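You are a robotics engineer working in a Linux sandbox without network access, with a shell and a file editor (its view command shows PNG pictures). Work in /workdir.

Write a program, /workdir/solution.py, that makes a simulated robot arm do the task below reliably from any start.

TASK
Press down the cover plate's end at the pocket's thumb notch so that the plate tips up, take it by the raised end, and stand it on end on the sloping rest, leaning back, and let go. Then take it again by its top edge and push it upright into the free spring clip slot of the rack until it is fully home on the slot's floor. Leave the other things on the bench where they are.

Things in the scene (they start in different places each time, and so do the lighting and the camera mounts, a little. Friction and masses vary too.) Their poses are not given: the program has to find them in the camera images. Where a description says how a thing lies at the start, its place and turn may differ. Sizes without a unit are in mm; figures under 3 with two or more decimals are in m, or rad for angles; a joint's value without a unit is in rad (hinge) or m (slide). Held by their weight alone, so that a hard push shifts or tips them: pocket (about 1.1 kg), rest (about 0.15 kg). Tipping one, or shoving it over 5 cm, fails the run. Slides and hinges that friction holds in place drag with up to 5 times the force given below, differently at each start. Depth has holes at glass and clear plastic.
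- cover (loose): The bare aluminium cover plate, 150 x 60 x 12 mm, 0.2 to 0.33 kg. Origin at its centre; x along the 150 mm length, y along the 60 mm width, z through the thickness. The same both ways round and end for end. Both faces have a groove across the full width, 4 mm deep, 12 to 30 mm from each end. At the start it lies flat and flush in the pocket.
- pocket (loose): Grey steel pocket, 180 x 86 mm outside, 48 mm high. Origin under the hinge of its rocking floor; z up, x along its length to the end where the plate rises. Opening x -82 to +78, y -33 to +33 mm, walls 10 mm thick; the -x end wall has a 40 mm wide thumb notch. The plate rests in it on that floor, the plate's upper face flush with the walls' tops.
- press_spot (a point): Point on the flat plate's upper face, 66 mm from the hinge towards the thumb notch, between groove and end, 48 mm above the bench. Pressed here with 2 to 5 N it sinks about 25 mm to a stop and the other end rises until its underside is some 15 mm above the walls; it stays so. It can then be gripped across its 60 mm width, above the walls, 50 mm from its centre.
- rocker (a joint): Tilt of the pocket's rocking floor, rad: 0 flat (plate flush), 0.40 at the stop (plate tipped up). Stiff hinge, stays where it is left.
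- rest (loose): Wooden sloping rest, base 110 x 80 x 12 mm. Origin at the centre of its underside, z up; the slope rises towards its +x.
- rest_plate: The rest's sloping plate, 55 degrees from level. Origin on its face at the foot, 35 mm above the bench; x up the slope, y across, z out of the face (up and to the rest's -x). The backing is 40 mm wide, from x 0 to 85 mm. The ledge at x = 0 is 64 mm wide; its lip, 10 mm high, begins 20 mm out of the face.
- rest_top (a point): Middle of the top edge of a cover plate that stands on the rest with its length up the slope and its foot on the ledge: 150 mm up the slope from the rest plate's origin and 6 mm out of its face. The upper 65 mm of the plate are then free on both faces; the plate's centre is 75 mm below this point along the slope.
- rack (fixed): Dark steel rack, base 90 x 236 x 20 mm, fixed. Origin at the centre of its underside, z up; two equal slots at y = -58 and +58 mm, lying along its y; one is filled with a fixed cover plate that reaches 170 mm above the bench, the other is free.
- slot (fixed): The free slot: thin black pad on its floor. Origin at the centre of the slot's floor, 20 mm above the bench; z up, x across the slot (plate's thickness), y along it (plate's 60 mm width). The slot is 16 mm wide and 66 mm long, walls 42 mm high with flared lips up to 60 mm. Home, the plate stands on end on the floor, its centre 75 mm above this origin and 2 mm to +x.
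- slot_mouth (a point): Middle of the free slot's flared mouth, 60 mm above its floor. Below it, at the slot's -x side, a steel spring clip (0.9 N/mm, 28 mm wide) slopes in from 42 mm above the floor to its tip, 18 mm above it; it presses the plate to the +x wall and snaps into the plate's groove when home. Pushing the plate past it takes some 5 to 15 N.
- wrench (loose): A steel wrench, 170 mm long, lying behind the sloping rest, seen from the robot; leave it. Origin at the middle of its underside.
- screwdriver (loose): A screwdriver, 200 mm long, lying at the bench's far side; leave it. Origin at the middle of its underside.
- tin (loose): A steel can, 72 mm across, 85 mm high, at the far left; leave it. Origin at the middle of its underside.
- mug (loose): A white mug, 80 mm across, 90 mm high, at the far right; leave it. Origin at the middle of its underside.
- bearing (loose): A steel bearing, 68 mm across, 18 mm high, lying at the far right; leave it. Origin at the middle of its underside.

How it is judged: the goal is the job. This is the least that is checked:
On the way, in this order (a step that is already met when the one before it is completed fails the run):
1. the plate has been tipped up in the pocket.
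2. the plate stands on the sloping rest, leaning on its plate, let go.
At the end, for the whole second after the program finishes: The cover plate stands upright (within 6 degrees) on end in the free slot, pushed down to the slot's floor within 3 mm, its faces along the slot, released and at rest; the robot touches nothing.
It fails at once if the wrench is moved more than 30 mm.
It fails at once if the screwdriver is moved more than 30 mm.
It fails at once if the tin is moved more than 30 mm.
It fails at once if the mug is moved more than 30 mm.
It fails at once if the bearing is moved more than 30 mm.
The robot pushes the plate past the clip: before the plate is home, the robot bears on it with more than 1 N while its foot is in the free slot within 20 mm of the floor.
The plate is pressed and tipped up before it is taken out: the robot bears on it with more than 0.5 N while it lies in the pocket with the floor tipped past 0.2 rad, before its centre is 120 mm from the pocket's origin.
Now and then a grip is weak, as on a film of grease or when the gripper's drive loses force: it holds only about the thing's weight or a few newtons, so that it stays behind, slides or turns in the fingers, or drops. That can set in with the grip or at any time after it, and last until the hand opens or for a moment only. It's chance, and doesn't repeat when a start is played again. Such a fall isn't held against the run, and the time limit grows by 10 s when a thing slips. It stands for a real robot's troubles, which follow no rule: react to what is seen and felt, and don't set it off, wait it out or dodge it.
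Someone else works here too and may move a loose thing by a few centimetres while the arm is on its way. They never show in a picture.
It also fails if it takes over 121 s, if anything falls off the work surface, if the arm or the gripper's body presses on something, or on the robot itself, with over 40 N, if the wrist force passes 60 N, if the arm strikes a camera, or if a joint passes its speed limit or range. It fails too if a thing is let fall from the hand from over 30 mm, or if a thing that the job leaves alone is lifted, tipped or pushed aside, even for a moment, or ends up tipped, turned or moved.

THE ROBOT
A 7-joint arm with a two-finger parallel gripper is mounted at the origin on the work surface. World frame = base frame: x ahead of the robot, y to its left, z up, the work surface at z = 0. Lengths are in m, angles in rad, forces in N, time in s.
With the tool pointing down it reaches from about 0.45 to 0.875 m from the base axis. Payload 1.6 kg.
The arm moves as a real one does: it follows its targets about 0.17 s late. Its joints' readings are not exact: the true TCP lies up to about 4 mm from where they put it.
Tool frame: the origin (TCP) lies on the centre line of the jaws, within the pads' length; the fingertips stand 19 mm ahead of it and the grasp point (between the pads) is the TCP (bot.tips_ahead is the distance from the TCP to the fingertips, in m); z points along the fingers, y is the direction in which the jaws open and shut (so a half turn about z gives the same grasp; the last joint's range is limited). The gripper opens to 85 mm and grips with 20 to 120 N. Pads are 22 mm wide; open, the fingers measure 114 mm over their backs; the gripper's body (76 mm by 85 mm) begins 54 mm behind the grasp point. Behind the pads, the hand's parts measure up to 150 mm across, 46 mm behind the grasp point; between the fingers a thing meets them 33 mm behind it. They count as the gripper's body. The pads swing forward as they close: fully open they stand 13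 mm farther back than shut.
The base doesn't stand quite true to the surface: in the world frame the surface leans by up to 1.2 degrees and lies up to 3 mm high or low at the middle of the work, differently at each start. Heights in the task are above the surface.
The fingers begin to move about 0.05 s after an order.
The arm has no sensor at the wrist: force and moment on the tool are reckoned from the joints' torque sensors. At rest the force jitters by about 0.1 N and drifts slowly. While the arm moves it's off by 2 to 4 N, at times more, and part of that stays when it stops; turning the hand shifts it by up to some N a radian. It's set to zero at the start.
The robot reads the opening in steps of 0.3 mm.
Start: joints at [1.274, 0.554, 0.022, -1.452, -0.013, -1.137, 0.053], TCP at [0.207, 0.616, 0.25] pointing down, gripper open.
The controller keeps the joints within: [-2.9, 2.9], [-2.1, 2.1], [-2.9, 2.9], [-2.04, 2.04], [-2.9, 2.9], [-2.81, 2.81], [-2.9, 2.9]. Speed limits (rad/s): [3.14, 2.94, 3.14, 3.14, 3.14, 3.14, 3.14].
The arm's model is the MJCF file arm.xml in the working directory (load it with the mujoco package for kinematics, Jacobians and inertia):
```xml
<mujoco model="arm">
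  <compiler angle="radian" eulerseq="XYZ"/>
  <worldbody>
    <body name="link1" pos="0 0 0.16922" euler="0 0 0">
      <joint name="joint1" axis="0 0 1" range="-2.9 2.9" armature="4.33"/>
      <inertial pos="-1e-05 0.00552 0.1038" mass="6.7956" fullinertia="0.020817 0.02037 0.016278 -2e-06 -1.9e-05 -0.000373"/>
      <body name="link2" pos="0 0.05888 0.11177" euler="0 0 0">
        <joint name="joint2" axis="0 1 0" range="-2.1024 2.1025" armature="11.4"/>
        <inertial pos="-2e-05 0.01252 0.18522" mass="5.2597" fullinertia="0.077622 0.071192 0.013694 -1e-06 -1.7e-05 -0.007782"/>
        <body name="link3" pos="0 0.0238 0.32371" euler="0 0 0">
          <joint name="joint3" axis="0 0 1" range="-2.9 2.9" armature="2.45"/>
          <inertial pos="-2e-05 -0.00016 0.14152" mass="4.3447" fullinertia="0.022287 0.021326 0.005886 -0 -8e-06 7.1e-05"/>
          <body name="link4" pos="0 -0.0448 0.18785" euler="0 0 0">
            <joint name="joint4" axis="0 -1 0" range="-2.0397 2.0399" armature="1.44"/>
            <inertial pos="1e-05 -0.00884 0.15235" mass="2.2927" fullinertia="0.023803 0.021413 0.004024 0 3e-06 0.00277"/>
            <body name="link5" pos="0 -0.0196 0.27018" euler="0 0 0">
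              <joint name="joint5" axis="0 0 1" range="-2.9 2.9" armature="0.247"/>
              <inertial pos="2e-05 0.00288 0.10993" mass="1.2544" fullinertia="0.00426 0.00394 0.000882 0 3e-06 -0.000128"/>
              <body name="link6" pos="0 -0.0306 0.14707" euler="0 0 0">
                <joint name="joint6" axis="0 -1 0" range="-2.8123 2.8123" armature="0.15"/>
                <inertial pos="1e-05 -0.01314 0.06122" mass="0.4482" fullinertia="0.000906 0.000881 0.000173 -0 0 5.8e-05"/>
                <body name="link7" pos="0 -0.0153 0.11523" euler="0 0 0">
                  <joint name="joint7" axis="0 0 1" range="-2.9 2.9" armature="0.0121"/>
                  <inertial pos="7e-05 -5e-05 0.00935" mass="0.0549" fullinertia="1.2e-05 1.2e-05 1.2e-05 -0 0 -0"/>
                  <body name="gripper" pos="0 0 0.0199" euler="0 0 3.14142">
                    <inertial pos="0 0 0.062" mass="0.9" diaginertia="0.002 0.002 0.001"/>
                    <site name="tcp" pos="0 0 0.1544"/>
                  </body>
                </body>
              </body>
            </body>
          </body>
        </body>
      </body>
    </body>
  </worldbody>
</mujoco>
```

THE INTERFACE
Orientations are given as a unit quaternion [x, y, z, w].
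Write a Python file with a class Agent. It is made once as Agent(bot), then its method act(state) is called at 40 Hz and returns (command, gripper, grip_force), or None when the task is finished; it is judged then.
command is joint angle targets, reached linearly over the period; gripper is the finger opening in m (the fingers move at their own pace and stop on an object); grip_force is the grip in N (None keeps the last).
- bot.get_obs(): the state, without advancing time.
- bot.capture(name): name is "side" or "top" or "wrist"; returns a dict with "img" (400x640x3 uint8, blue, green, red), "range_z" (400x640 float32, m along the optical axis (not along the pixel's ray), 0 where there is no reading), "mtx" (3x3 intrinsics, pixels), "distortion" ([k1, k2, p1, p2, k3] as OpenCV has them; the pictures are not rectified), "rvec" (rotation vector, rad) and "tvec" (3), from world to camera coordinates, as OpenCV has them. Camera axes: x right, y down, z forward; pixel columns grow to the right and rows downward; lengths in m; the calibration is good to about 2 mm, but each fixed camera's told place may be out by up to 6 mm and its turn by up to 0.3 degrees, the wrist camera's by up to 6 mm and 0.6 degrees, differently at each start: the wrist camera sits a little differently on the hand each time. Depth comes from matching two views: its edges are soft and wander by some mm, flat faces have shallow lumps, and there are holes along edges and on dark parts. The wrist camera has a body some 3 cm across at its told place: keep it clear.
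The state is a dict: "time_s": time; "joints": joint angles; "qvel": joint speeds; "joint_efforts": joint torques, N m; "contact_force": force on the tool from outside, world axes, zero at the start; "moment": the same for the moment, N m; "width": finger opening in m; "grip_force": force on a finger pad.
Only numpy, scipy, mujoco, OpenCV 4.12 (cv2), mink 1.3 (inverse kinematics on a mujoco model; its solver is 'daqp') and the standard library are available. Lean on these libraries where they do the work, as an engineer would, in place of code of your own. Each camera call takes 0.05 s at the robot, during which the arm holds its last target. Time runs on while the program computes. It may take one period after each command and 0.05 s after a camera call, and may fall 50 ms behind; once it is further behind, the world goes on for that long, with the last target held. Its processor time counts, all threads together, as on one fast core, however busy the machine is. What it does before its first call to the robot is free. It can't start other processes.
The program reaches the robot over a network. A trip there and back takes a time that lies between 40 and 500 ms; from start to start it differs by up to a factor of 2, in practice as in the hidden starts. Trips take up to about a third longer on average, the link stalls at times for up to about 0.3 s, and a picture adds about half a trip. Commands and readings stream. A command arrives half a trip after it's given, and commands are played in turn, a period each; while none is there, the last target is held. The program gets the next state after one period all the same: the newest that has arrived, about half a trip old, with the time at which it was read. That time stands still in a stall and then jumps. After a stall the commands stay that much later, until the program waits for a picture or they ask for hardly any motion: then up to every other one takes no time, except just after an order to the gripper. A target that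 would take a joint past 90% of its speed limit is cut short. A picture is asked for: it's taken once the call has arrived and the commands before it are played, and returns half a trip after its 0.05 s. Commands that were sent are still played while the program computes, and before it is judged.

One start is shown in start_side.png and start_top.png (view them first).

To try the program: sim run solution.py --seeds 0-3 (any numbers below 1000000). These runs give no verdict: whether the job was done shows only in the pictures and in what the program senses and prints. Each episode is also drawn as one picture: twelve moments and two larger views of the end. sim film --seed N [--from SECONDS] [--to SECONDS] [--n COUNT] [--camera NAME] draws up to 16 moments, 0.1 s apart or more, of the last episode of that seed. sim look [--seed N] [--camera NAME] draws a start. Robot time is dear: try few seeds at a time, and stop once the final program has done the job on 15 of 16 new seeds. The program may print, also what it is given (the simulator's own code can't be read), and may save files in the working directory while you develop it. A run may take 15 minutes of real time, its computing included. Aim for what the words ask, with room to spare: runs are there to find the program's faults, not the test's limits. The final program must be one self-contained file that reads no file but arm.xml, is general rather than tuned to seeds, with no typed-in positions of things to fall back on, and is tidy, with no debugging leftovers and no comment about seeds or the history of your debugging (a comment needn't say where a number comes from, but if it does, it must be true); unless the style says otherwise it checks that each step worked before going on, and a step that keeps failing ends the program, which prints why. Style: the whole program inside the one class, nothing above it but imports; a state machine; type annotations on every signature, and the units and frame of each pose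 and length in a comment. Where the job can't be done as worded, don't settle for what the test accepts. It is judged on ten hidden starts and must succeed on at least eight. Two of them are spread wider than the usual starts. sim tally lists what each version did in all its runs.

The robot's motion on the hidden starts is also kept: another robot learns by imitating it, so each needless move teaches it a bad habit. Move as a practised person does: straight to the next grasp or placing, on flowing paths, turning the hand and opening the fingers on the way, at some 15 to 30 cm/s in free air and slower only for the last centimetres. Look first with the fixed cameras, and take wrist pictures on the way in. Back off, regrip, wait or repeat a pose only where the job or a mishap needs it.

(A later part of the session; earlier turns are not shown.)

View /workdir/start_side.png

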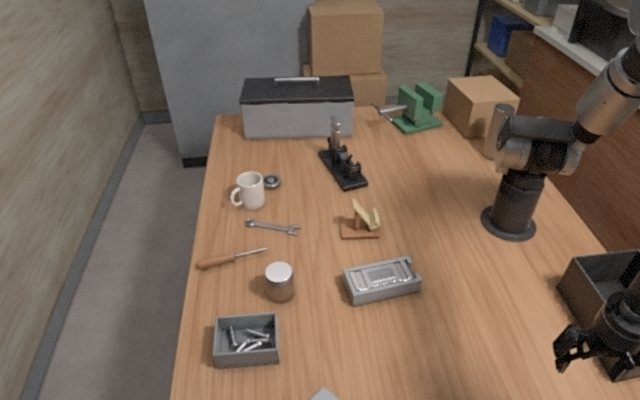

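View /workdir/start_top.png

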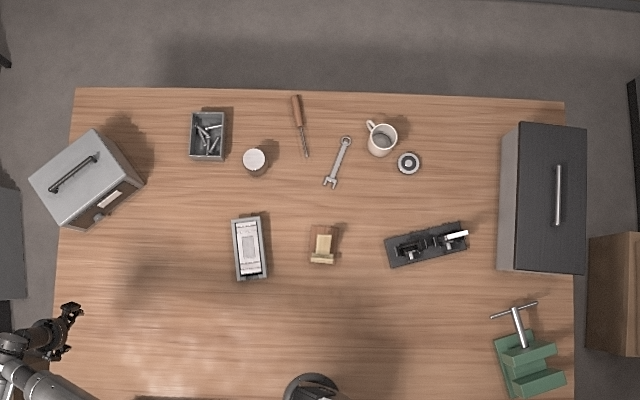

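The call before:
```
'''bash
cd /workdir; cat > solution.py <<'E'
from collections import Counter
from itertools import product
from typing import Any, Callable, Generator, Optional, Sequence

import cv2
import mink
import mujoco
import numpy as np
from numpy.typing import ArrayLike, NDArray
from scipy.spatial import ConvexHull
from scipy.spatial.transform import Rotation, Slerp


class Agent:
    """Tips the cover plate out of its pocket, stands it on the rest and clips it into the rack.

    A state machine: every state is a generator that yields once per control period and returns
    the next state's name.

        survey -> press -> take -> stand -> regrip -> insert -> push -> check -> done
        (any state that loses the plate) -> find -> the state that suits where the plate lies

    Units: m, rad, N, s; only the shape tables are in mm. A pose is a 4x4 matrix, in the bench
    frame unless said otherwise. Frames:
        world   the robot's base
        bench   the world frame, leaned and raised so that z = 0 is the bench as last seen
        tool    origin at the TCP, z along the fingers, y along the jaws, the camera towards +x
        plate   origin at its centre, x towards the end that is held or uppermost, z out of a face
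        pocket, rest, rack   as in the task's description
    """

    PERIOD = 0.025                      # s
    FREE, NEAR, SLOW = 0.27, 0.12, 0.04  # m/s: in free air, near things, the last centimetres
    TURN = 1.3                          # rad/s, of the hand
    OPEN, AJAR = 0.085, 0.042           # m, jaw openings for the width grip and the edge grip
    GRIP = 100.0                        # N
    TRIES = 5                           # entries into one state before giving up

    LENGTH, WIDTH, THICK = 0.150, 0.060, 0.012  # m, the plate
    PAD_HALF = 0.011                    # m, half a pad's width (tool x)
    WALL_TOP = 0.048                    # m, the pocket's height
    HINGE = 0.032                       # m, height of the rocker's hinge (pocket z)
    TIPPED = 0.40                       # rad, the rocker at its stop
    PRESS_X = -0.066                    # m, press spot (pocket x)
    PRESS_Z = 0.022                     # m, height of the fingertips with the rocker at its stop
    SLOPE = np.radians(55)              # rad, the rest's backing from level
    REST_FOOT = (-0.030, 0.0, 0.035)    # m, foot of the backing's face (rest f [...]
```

View /workdir/pics/a.png

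```text
    search full 712 0.368 [  0.594   0.154 -40.   ]
    fit full 3.161 [  0.6007   0.1586 -37.9151]
    fit full 3.356 [  0.6012   0.1583 142.6614]
    search rest 194 0.412 [ 0.666 -0.014 20.   ]
    fit rest 4.037 [ 0.6696 -0.0152 17.9561]
    fit rest 7.03 [   0.6716   -0.0126 -159.9902]
    search rack 1449 0.492 [ 0.438 -0.272 10.   ]
    fit rack 4.879 [ 0.4413 -0.2676  7.5089]
    fit rack 5.03 [   0.4403   -0.2675 -173.1973]
0 0.8429436129999999 [ 2.8527 -2.6352  3.0867] 1.0
tilt 0.0 0.003108559999999816
[[ 0.7071  0.     -0.7071  0.0592]
 [ 0.     -1.     -0.      0.    ]
 [-0.7071  0.     -0.7071  0.0042]
 [ 0.      0.      0.      1.    ]] 0.16899126900000017
[[-0.    -0.    -1.     0.054]
 [-1.    -0.    -0.     0.   ]
 [ 0.     1.    -0.     0.   ]
 [ 0.     0.     0.     1.   ]] 0.02643182899999985
    search full 675 0.391 [ 0.552 -0.344 10.   ]
    fit full 3.487 [ 0.5584 -0.3433  6.5487]
    fit full 3.702 [   0.5553   -0.3431 -173.8161]
    search rest 225 0.366 [0.468 0.016 0.   ]
    fit rest 3.751 [ 0.4664  0.0149 -3.0024]
    fit rest 7.073 [  0.4652   0.014  176.4686]
    search rack 1468 0.536 [  0.39    0.328 -10.   ]
    fit rack 5.121 [ 0.389   0.3174 -9.541 ]
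    fit rack 5.877 [  0.3866   0.3181 169.1069]
1 1.0780445799999998 [-0.7913 -0.8865  3.8736] 1.0
tilt 0.0 0.0033990589999999266
[[ 0.5736  0.     -0.8192  0.0615]
 [-0.     -1.     -0.      0.    ]
 [-0.8192  0.     -0.5736  0.0045]
 [ 0.      0.      0.      1.    ]] 0.18247524999999998
[[-0.    -0.    -1.     0.054]
 [-1.    -0.    -0.     0.   ]
 [-0.     1.     0.     0.   ]
 [ 0.     0.     0.     1.   ]] 0.005360910000000274
    search full 739 0.368 [  0.582   0.346 -20.   ]
    fit full 3.393 [  0.5808   0.3491 -20.0486]
    fit full 3.413 [  0.5818   0.349  160.3108]
    search rest 225 0.377 [ 0.522 -0.068  0.   ]
    fit rest 3.776 [ 0.5194 -0.0686  0.431 ]
    fit rest 7.083 [  0.5199  -0.0688 178.2061]
    search rack 1382 0.534 [  0.63   -0.248 160.   ]
    fit rack 5.112 [  0.6243  -0.2442 165.1165]
    fit rack 4.592 [  0.6232  -0.2437 -14.343 ]
2 1.097502683 [ 4.1249 -1.2931 -0.0028] 1.0
tilt 0.0 0.0036937699999999296
[[ 0.7071  0.     -0.7071  0.0592]
 [-0.     -1.     -0.      0.    ]
 [-0.7071  0.     -0.7071  0.0042]
 [ 0.      0.      0.      1.    ]] 0.21885627099999994
[[ 0.    -0.    -1.     0.054]
 [-1.     0.     0.    -0.   ]
 [-0.     1.     0.    -0.   ]
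 [ 0.     0.     0.     1.   ]] 0.0038522499999995574
    search full 707 0.372 [ 0.552 -0.344 30.   ]
    fit full 3.458 [ 0.5528 -0.3471 28.6232]
    fit full 3.799 [   0.5528   -0.347  -151.204 ]
    search rest 214 0.374 [0.564 0.112 0.   ]
    fit rest 3.869 [ 0.5662  0.114  -7.2414]
    fit rest 7.252 [  0.5657   0.1136 172.7614]
    search rack 1390 0.51 [0.552 0.4   0.   ]
    fit rack 4.528 [ 0.5508  0.3933 -4.3696]
    fit rack 4.858 [  0.5503   0.393  176.1948]
3 0.8882969809999999 [2.1331 3.5096 2.2232] 1.0
tilt 0.0 0.003616781000000735
[[ 0.7071  0.     -0.7071  0.0592]
 [-0.     -1.     -0.      0.    ]
 [-0.7071  0.     -0.7071  0.0042]
 [ 0.      0.      0.      1.    ]] 0.16533602999999975
[[ 0.     0.    -1.     0.054]
 [-1.    -0.     0.    -0.   ]
 [-0.     1.    -0.     0.   ]
 [ 0.     0.     0.     1.   ]] 0.004558589000000168
    search rack 529 0.313 [ 0.5568  0.3873 -4.3696]
    fit rack 1.134 [ 0.5542  0.3904 -3.3539]
rack0 True 0.05773079899999978 0.13656486899999987 [0.5542 0.3904 0.0004]
    search rack 529 0.344 [ 0.5542  0.3904 -3.3539]
    fit rack 1.171 [ 0.5534  0.3897 -3.4435]
rack1 True 0.05641929899999987 0.15140768000000016 [ 0.5533  0.3897 -0.0001]
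    search rack 529 0.306 [ 0.5534  0.3837 -3.4435]
    fit rack 0.95 [ 0.5544  0.3897 -3.5662]
rack2 True 0.041123929999999476 0.14381154000000063 [ 0.5543  0.3897 -0.0004]
    search rest 529 0.312 [ 0.5722  0.108  -7.2414]
    fit rest 0.64 [ 0.5714  0.107  -7.3277]
rest0 True 0.02955288999999972 0.06713906000000058 [ 0.5714  0.107  -0.0003]
    search rest 529 0.208 [ 0.5714  0.107  -7.3277]
    fit rest 0.741 [ 0.5711  0.1076 -7.2058]
rest1 True 0.03758509000000032 0.06888001899999985 [ 0.571   0.1076 -0.0002]
    search full 529 0.197 [ 0.5588 -0.3591 28.6232]
    fit full 0.648 [ 0.557  -0.3575 26.4646]
pocket0 True 0.07597919999999991 0.10198498899999997 [ 0.5569 -0.3575  0.0008]
    search full 529 0.24 [ 0.551  -0.3515 32.4646]
    fit full 0.599 [ 0.5571 -0.3574 26.4423]
pocket1 True 0.05804424899999994 0.10686136899999976 [ 0.557  -0.3574  0.0008]
    search full 529 0.222 [ 0.5571 -0.3574 26.4423]
    fit full 0.597 [ 0.5572 -0.3572 26.3675]
pocket2 True 0.06259504999999876 0.10289827999999979 [ 0.5571 -0.3572  0.0008]
```

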